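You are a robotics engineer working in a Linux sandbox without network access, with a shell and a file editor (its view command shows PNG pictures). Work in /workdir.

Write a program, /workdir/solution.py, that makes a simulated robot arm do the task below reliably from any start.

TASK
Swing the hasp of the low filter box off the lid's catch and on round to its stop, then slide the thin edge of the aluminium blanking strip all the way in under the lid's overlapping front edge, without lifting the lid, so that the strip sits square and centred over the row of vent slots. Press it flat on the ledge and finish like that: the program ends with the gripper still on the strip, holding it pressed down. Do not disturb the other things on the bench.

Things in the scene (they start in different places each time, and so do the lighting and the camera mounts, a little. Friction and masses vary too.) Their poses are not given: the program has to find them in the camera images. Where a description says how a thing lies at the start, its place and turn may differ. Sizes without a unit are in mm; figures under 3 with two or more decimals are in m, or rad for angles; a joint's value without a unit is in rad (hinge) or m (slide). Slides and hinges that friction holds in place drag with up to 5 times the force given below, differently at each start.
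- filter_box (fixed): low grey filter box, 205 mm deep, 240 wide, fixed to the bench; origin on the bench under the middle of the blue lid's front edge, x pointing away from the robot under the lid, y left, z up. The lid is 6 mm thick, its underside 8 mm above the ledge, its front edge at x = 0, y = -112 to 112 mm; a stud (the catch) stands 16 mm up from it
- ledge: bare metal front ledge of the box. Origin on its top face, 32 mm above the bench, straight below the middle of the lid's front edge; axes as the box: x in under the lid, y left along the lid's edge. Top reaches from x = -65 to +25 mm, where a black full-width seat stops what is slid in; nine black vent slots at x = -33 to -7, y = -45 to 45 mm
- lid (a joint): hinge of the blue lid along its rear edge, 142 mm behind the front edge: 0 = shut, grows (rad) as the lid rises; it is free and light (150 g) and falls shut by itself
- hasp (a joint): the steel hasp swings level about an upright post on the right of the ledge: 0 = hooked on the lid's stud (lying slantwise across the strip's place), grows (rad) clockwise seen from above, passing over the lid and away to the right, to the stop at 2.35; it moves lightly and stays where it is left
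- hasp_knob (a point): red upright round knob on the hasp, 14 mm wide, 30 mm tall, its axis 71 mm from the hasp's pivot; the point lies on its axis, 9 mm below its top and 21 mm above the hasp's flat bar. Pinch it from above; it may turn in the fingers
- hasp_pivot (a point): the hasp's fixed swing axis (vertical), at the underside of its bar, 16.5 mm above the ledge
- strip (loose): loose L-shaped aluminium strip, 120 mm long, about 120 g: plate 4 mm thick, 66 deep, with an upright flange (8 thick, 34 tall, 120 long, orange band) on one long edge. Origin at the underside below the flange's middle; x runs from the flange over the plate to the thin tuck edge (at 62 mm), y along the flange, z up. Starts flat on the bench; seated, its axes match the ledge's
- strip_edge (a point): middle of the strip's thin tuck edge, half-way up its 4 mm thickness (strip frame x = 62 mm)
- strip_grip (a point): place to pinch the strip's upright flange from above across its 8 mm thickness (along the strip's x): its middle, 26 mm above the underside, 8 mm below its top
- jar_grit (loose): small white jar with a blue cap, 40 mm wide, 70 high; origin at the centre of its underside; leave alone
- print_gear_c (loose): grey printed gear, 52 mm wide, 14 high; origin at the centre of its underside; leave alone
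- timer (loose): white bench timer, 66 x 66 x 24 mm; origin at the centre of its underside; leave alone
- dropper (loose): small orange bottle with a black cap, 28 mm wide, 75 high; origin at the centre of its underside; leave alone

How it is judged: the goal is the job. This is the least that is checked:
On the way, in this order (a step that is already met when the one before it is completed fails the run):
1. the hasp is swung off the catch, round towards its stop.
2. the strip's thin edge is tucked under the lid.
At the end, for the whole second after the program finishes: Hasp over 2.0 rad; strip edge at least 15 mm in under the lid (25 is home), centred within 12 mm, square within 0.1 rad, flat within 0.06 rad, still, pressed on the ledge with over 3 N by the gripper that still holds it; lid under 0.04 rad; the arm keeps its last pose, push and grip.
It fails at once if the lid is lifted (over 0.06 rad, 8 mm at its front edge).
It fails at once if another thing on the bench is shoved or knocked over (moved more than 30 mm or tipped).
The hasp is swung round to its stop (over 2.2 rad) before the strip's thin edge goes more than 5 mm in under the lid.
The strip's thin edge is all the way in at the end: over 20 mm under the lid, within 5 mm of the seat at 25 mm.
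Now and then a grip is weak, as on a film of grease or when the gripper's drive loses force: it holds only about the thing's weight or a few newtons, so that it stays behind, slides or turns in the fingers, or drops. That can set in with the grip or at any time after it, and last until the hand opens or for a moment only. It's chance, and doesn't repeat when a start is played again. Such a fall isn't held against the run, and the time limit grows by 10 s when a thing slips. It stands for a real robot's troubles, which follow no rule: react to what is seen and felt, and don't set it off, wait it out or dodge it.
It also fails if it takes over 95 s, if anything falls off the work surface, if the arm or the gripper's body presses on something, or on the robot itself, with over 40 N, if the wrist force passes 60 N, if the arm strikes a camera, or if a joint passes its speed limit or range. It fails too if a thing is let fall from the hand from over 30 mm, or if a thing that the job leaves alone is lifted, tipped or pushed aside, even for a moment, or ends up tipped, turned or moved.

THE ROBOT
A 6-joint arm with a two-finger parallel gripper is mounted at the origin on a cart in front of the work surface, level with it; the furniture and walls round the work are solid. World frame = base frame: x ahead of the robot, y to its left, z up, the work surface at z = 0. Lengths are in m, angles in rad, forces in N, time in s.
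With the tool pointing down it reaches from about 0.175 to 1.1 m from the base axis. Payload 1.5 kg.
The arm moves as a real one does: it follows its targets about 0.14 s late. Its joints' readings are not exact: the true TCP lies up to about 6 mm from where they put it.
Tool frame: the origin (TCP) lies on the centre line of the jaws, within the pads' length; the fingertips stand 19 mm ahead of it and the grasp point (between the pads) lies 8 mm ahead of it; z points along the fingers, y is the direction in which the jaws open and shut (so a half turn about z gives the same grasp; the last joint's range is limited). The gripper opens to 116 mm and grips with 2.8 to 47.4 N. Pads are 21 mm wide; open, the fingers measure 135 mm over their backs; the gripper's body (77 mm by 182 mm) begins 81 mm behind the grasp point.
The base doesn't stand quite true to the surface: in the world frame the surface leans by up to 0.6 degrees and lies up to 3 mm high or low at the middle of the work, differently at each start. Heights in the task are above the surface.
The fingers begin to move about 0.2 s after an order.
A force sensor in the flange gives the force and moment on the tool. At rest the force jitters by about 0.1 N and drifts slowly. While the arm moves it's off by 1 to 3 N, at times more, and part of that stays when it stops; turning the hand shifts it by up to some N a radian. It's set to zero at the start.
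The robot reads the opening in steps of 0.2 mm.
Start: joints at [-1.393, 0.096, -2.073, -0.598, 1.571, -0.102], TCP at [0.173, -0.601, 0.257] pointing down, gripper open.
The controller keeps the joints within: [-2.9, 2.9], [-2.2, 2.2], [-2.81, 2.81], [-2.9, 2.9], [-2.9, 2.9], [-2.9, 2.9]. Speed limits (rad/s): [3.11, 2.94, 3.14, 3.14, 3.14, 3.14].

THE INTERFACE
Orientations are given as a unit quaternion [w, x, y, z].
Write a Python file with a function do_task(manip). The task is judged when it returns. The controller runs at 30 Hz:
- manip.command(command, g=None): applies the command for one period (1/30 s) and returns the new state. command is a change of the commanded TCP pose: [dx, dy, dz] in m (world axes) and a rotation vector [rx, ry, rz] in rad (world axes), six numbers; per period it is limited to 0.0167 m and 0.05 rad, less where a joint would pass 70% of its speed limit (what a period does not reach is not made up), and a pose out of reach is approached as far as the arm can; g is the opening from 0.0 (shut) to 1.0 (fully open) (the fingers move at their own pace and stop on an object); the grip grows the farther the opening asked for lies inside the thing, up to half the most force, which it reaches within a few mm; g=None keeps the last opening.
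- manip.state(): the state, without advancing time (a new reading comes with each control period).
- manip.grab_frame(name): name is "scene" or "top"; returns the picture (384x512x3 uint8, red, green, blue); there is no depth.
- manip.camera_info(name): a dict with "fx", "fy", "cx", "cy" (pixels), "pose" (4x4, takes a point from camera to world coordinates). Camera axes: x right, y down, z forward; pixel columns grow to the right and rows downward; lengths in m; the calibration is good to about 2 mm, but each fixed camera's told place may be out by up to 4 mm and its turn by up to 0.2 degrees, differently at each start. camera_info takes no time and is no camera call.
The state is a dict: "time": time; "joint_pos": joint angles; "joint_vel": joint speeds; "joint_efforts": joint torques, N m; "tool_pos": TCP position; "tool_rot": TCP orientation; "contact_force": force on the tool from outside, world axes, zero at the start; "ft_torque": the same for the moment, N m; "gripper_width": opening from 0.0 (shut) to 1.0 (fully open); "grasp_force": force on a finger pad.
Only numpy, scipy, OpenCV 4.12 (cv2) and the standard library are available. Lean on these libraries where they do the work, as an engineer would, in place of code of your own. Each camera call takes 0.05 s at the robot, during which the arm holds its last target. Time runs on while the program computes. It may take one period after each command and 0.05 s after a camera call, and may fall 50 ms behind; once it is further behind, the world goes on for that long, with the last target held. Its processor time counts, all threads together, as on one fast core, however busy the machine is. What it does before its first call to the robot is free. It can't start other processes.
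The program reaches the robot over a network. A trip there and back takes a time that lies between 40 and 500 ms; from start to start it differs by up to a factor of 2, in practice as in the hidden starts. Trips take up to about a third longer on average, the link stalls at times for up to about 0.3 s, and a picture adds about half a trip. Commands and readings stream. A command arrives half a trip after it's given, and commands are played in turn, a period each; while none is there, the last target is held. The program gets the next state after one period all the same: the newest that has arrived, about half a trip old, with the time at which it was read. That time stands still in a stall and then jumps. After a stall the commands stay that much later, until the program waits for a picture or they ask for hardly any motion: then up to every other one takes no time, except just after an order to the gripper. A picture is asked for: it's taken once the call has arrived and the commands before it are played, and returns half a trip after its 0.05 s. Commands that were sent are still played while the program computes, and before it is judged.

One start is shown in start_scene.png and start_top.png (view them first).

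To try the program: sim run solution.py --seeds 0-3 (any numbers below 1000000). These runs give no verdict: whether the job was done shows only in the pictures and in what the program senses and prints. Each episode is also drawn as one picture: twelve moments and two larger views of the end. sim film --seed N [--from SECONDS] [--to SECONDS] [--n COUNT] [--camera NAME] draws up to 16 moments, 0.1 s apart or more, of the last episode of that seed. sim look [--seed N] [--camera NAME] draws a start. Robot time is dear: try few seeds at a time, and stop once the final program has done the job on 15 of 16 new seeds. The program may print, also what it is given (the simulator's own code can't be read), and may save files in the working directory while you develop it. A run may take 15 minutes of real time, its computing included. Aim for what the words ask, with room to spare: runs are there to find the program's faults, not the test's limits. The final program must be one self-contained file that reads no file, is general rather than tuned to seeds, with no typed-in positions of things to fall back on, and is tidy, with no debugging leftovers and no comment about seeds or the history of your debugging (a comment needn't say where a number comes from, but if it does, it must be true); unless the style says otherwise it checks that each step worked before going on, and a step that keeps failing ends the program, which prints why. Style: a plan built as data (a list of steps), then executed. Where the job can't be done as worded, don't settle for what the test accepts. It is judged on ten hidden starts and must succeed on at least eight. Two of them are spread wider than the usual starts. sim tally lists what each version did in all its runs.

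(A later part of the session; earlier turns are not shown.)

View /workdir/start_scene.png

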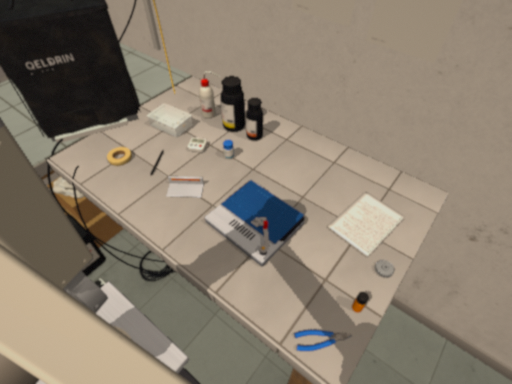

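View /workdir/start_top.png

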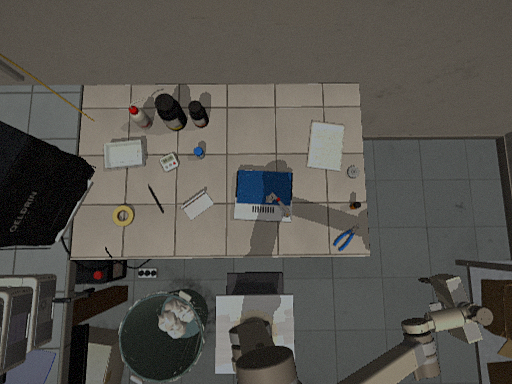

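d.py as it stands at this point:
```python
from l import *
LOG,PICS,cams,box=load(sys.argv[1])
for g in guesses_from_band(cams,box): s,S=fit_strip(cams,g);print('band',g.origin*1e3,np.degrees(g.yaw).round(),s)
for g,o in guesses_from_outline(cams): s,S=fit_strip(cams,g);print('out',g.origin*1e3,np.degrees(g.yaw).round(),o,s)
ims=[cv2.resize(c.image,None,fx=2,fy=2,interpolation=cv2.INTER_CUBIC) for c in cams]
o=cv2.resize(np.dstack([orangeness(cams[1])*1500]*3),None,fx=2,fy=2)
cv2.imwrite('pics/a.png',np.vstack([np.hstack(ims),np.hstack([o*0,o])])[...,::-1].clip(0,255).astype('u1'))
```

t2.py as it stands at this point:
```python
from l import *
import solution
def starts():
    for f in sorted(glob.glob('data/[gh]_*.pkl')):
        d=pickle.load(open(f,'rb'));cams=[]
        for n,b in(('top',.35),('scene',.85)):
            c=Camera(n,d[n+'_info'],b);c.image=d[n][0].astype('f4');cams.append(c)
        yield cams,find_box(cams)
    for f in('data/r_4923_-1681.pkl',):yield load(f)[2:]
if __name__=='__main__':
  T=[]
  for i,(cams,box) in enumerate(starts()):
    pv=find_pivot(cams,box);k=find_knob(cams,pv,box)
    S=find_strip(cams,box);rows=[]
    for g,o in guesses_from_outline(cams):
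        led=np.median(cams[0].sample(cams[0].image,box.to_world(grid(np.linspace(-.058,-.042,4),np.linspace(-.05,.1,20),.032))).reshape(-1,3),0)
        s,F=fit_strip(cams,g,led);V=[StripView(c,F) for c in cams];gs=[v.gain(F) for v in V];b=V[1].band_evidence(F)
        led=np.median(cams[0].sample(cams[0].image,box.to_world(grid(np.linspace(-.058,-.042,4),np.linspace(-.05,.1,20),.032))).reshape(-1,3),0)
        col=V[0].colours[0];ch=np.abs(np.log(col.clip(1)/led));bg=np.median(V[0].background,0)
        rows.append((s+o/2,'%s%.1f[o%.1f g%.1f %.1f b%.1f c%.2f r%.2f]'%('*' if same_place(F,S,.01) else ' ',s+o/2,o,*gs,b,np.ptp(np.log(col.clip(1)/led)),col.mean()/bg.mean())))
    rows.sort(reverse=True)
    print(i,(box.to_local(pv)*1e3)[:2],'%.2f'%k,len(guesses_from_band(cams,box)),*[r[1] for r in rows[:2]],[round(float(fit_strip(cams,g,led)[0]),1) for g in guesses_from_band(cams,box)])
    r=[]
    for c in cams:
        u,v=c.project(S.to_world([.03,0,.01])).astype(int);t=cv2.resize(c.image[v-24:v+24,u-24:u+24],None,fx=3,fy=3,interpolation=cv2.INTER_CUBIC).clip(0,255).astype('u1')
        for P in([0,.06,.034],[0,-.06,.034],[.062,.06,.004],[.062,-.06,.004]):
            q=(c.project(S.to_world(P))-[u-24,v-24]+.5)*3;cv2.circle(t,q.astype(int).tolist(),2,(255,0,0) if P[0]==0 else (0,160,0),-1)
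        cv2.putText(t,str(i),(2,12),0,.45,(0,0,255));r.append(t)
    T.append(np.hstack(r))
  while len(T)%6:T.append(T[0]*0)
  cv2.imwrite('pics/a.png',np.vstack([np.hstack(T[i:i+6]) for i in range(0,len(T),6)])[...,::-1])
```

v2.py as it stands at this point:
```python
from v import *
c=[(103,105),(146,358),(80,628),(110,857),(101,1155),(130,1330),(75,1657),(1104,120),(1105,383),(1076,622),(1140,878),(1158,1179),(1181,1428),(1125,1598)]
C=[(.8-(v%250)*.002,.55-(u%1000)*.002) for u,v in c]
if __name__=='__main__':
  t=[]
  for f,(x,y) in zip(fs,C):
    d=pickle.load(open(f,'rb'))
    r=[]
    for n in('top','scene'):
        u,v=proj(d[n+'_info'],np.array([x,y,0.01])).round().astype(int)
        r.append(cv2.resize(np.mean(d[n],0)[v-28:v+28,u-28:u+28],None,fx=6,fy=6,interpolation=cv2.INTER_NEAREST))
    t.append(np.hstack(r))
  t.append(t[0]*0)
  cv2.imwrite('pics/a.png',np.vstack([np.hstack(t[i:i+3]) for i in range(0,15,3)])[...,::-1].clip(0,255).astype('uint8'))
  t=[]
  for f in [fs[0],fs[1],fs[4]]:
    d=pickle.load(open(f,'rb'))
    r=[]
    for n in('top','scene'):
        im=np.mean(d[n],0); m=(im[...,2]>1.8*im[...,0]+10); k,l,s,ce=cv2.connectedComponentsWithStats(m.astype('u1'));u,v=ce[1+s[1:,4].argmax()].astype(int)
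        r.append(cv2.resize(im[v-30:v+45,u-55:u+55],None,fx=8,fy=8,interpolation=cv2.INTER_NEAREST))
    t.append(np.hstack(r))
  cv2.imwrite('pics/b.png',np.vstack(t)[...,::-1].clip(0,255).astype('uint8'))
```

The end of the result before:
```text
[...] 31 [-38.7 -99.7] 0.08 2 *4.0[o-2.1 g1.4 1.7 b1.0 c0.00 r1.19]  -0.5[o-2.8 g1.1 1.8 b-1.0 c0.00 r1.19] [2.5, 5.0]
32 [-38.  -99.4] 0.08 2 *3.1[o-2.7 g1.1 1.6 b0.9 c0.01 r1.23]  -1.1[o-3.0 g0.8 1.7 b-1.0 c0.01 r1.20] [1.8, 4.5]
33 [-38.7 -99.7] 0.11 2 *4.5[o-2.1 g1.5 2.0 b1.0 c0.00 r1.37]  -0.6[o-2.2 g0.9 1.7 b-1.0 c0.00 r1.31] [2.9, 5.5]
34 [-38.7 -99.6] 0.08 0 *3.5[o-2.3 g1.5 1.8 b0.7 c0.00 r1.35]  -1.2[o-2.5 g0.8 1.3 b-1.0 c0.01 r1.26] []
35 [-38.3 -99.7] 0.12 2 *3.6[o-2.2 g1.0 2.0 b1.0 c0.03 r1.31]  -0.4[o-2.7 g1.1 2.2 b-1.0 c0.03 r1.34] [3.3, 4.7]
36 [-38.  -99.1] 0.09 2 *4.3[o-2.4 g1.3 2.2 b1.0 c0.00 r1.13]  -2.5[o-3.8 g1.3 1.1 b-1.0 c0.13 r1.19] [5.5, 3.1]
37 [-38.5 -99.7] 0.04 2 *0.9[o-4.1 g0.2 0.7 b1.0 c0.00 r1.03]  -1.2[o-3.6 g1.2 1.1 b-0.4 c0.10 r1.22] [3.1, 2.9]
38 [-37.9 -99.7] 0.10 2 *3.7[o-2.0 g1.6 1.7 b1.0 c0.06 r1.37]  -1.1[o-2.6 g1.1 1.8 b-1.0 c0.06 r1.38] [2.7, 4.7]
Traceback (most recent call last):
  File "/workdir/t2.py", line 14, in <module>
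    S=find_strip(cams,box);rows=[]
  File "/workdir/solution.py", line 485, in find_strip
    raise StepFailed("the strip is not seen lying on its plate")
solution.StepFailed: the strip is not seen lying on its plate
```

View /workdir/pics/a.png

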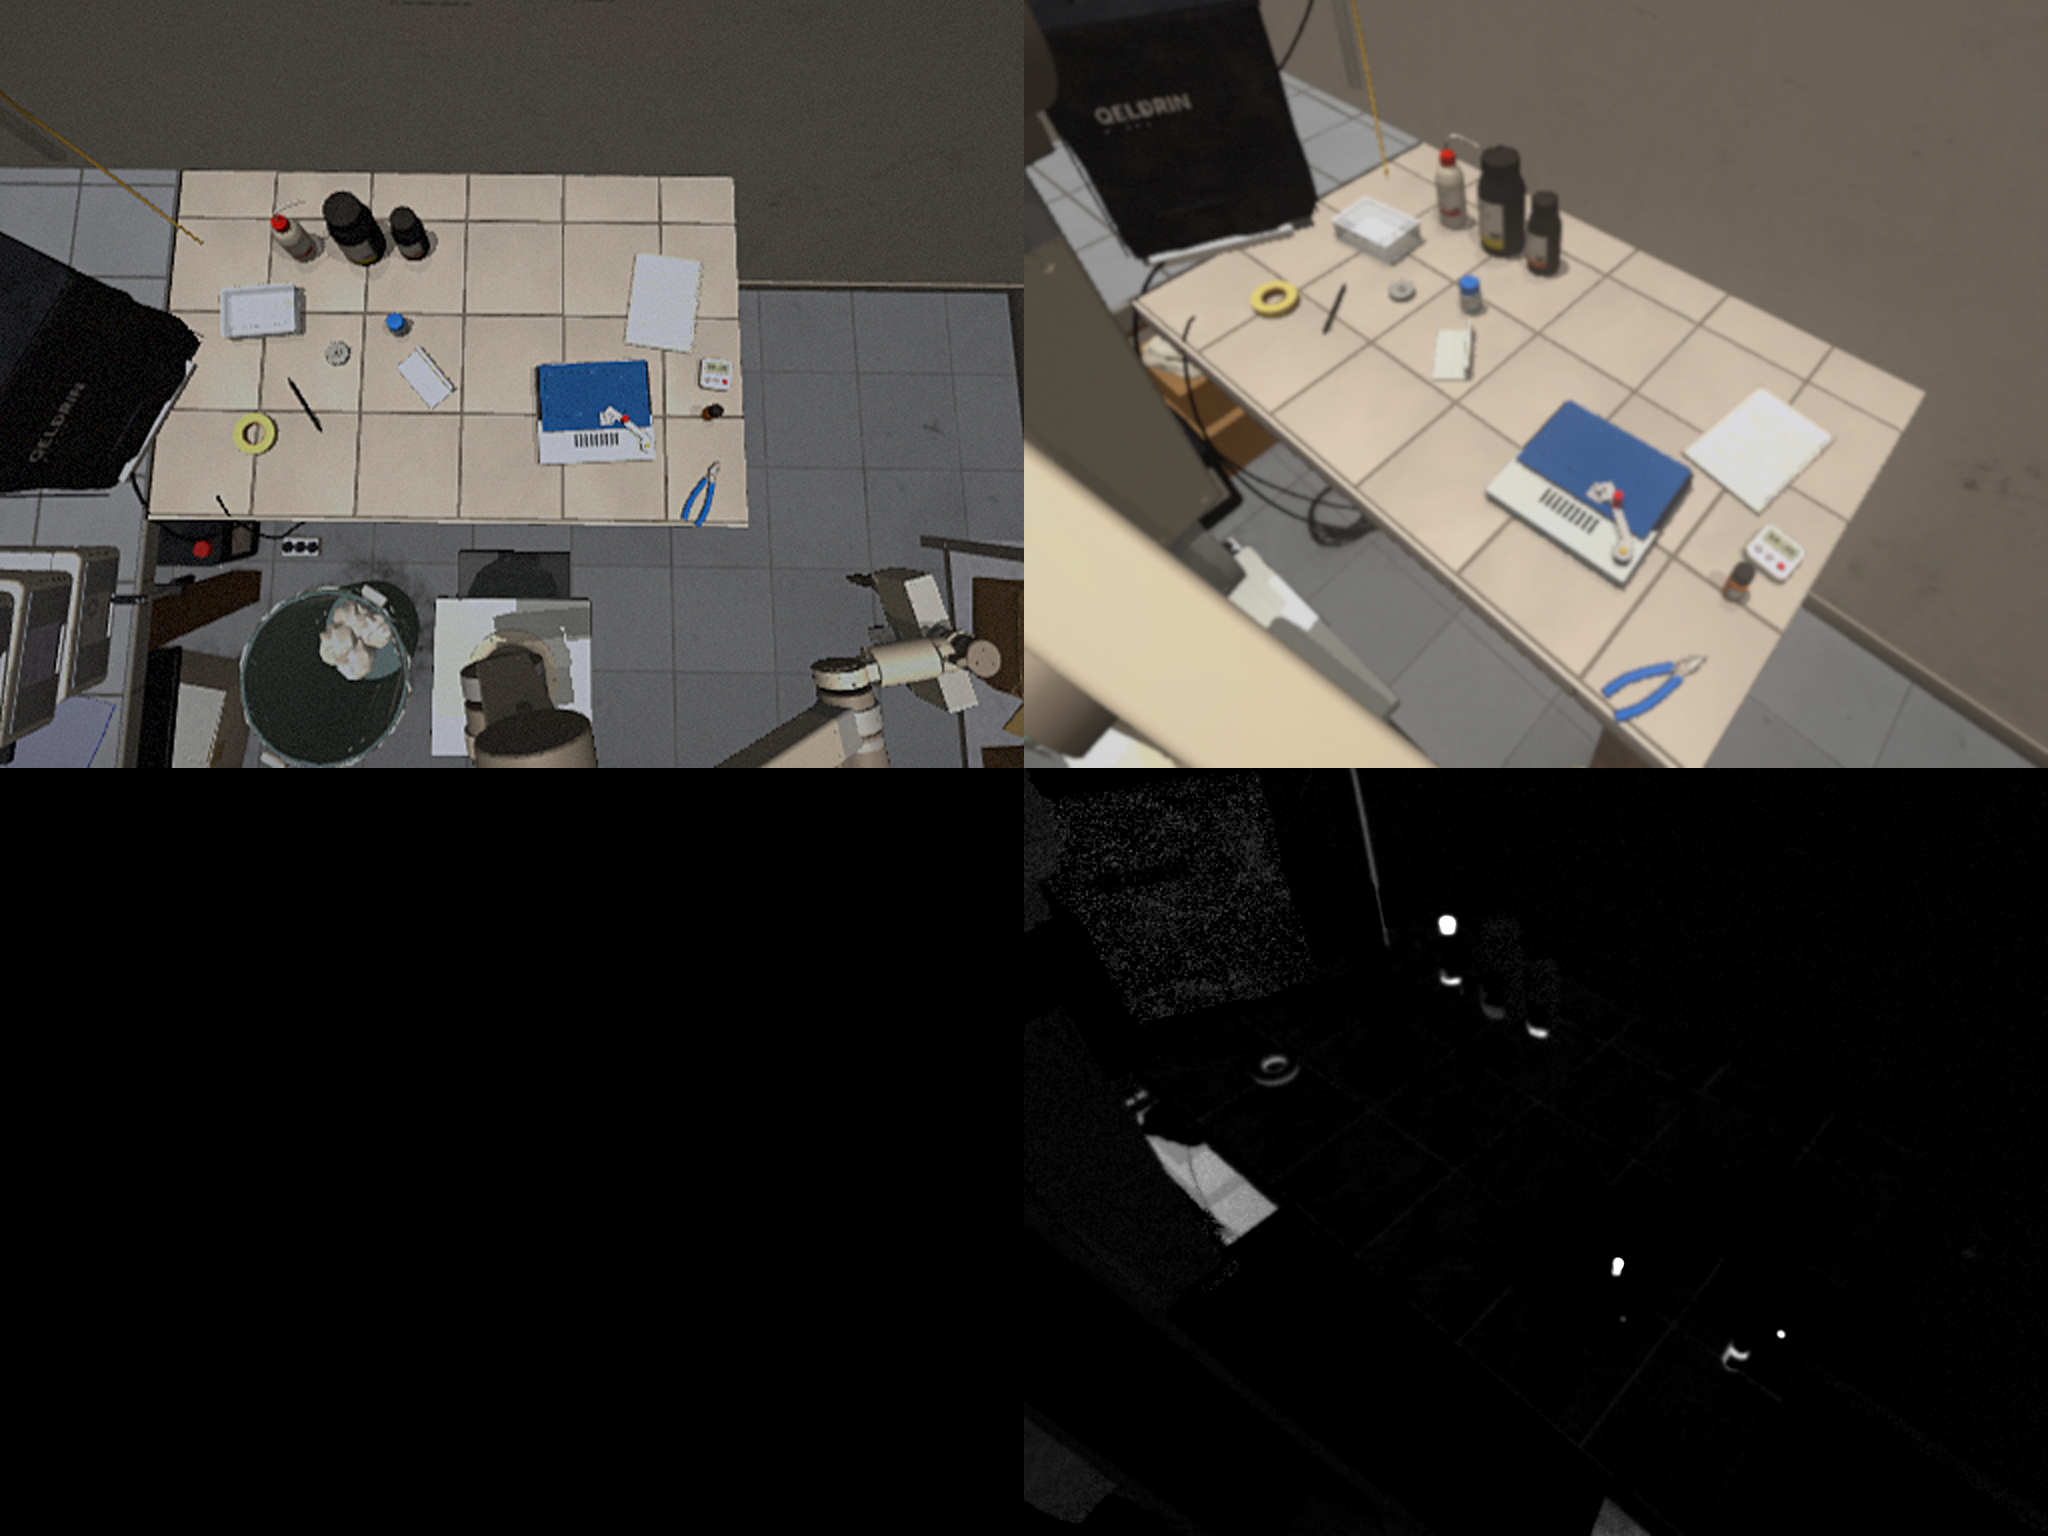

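```bash
cd /workdir; python3 - <<'E'
s=open('t2.py').read()
s=s.replace("    S=find_strip(cams,box);rows=[]","    try:S=find_strip(cams,box)\n    except StepFailed:S=Frame(.5,.3,0,0);print('FAIL')\n    rows=[]")
open('t2.py','w').write(s)
E
cat > d.py <<'E'
from t2 import *
T=[]
for i,(cams,box) in enumerate(starts()):
  if str(i) in sys.argv:
    print(i)
    for g in guesses_from_band(cams,box):print('band',g.origin*1e3,np.degrees(g.yaw).round())
    for g,o in guesses_from_outline(cams): print('out',g.origin*1e3,np.degrees(g.yaw).round(),o)
    T.append(np.hstack([cv2.resize(cams[0].image[130:270,110:320],None,fx=3.4,fy=3.4,interpolation=cv2.INTER_CUBIC),cv2.resize(cams[1].image[110:250,110:320],None,fx=3.4,fy=3.4,interpolation=cv2.INTER_CUBIC)]))
cv2.imwrite('pics/b.png',np.vstack(T)[...,::-1].clip(0,255).astype('u1'))
E
python3 d.py 27 30 37 39; OMP_NUM_THREADS=1 python3 t2.py | tail -n +40
```

View /workdir/pics/b.png

View /workdir/pics/a.png

```text
27
band [506.7 409.5  -0. ] -183.0
band [506.7 409.5  -0. ] -3.0
out [442. 422.   0.] 354.0 -2.3797185
out [511. 419.   0.] 180.0 -2.5053194
out [ 466. -385.    0.] 6.0 -4.0454473
out [ 601. -388.    0.] 90.0 -4.173071
out [826. 401.   0.] 198.0 -4.1935844
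out [376. -34.   0.] 270.0 -4.2832165
out [664. 401.   0.] 342.0 -4.379788
out [ 376. -103.    0.] 90.0 -4.380038
30
band [411.2 432.5  -0. ] 31.0
band [411.2 432.5  -0. ] -149.0
out [ 310. -256.    0.] 12.0 -2.5066993
out [ 370. -247.    0.] 186.0 -2.5174432
out [ 682. -169.    0.] 0.0 -3.6131015
out [631. 533.   0.] 276.0 -3.6979446
out [ 346. -115.    0.] 282.0 -4.1446214
out [310. -31.   0.] 354.0 -4.1677504
out [457. 182.   0.] 270.0 -4.1841803
out [ 592. -256.    0.] 264.0 -4.2661285
37
band [441.1 384.7  -0. ] -255.0
band [441.1 384.7  -0. ] -75.0
out [709. 491.   0.] 186.0 -3.4565563
out [640. 482.   0.] 6.0 -3.5492253
out [ 598. -385.    0.] 90.0 -3.564046
out [592. 488.   0.] 102.0 -3.6042912
out [ 517. -382.    0.] 174.0 -4.114692
out [439. 380.   0.] 288.0 -4.130446
out [ 463. -379.    0.] 0.0 -4.1711516
out [ 388. -388.    0.] 258.0 -4.3016253
39
out [625. 257.   0.] 318.0 -3.089577
out [ 598. -391.    0.] 90.0 -3.5832105
out [676. 209.   0.] 138.0 -3.593268
out [ 598. -325.    0.] 270.0 -3.7011423
out [ 730. -439.    0.] 174.0 -3.9715912
out [814. 401.   0.] 180.0 -4.179823
out [ 469. -388.    0.] 90.0 -4.1941843
out [370.  44.   0.] 90.0 -4.3033004
FAIL
39 [ -39.3 -100.1] 0.02 0  -1.0[o-3.1 g1.1 1.3 b-0.6 c0.08 r1.16]  -1.2[o-3.6 g0.7 0.9 b-0.1 c0.09 r1.15] []
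40 [-37.8 -99.3] 0.02 2 *3.9[o-2.3 g1.3 1.8 b1.0 c0.00 r1.31]  -1.1[o-2.7 g1.4 1.3 b-0.8 c0.09 r1.20] [5.1, 2.6]
41 [-38.8 -99.4] 0.04 2 *2.7[o-3.4 g0.8 1.6 b1.0 c0.00 r1.16]  -0.9[o-3.7 g0.9 1.1 b-0.2 c0.07 r1.10] [3.6, 4.4]
42 [-38.7 -99.5] 0.06 2 *2.4[o-2.9 g1.0 1.7 b0.6 c0.00 r1.18]  -1.5[o-4.7 g0.8 0.9 b-0.2 c0.04 r1.23] [2.0, 3.8]
43 [-39.3 -99.6] 0.04 2 *3.4[o-2.9 g1.2 1.7 b1.0 c0.00 r1.22]  -2.7[o-4.1 g0.6 0.9 b-0.7 c0.08 r0.98] [4.9, 2.5]
44 [-38.4 -99.8] 0.11 2 *3.3[o-2.6 g1.0 1.8 b0.9 c0.00 r1.17]  -1.0[o-3.1 g1.0 1.6 b-1.0 c0.00 r1.26] [3.4, 4.6]
45 [-38.9 -99.1] 0.10 2 *2.0[o-3.6 g0.9 1.0 b1.0 c0.00 r1.14]  0.1[o-3.3 g1.3 1.5 b-0.3 c0.05 r1.30] [2.5, 3.8]
FAIL
46 [-37.8 -98.9] 0.03 0  -0.6[o-4.1 g0.4 0.7 b0.3 c0.02 r1.10]  -1.2[o-3.2 g0.8 1.2 b-0.4 c0.09 r1.17] []
47 [-39.1 -99.2] 0.12 2  2.0[o-3.2 g0.7 1.5 b1.0 c0.06 r1.12]  -0.9[o-3.9 g0.9 1.2 b-0.2 c0.06 r1.42] [4.7, 3.6]
48 [-38.5 -99.3] 0.04 2 *2.3[o-2.5 g1.6 1.3 b0.3 c0.01 r1.43]  -2.2[o-3.2 g1.3 0.0 b-0.9 c0.01 r1.52] [3.5, 1.6]
49 [-38.3 -99.3] 0.12 2 *3.8[o-2.4 g1.3 1.7 b1.0 c0.00 r1.15]  -0.5[o-2.8 g1.0 1.9 b-1.0 c0.00 r1.19] [2.0, 5.0]
50 [-37.8 -99.4] 0.06 2 *2.8[o-2.6 g1.1 1.7 b1.0 c0.08 r1.25]  -1.8[o-2.6 g0.8 1.5 b-1.0 c0.09 r1.23] [4.1, 2.5]
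FAIL
51 [-37.9 -99.3] 0.08 0  -1.0[o-3.0 g1.0 1.7 b-1.0 c0.01 r1.18]  -1.6[o-2.9 g0.6 1.1 b-0.9 c0.01 r1.15] []
52 [-37.8 -99. ] 0.12 2 *3.4[o-3.5 g1.2 1.9 b1.0 c0.00 r1.22]  -1.5[o-4.3 g0.8 1.2 b-0.3 c0.07 r1.14] [5.2, 2.9]
53 [-38.6 -99.1] 0.14 2 *3.1[o-2.6 g0.9 1.7 b1.0 c0.02 r1.27]  -0.8[o-2.9 g0.8 1.8 b-0.9 c0.03 r1.28] [2.7, 4.4]
FAIL
54 [-37.7 -99.4] 0.08 0  -0.3[o-2.6 g0.7 1.5 b-0.6 c0.01 r1.13]  -0.9[o-3.5 g0.9 1.4 b-0.2 c0.21 r1.15] []
```

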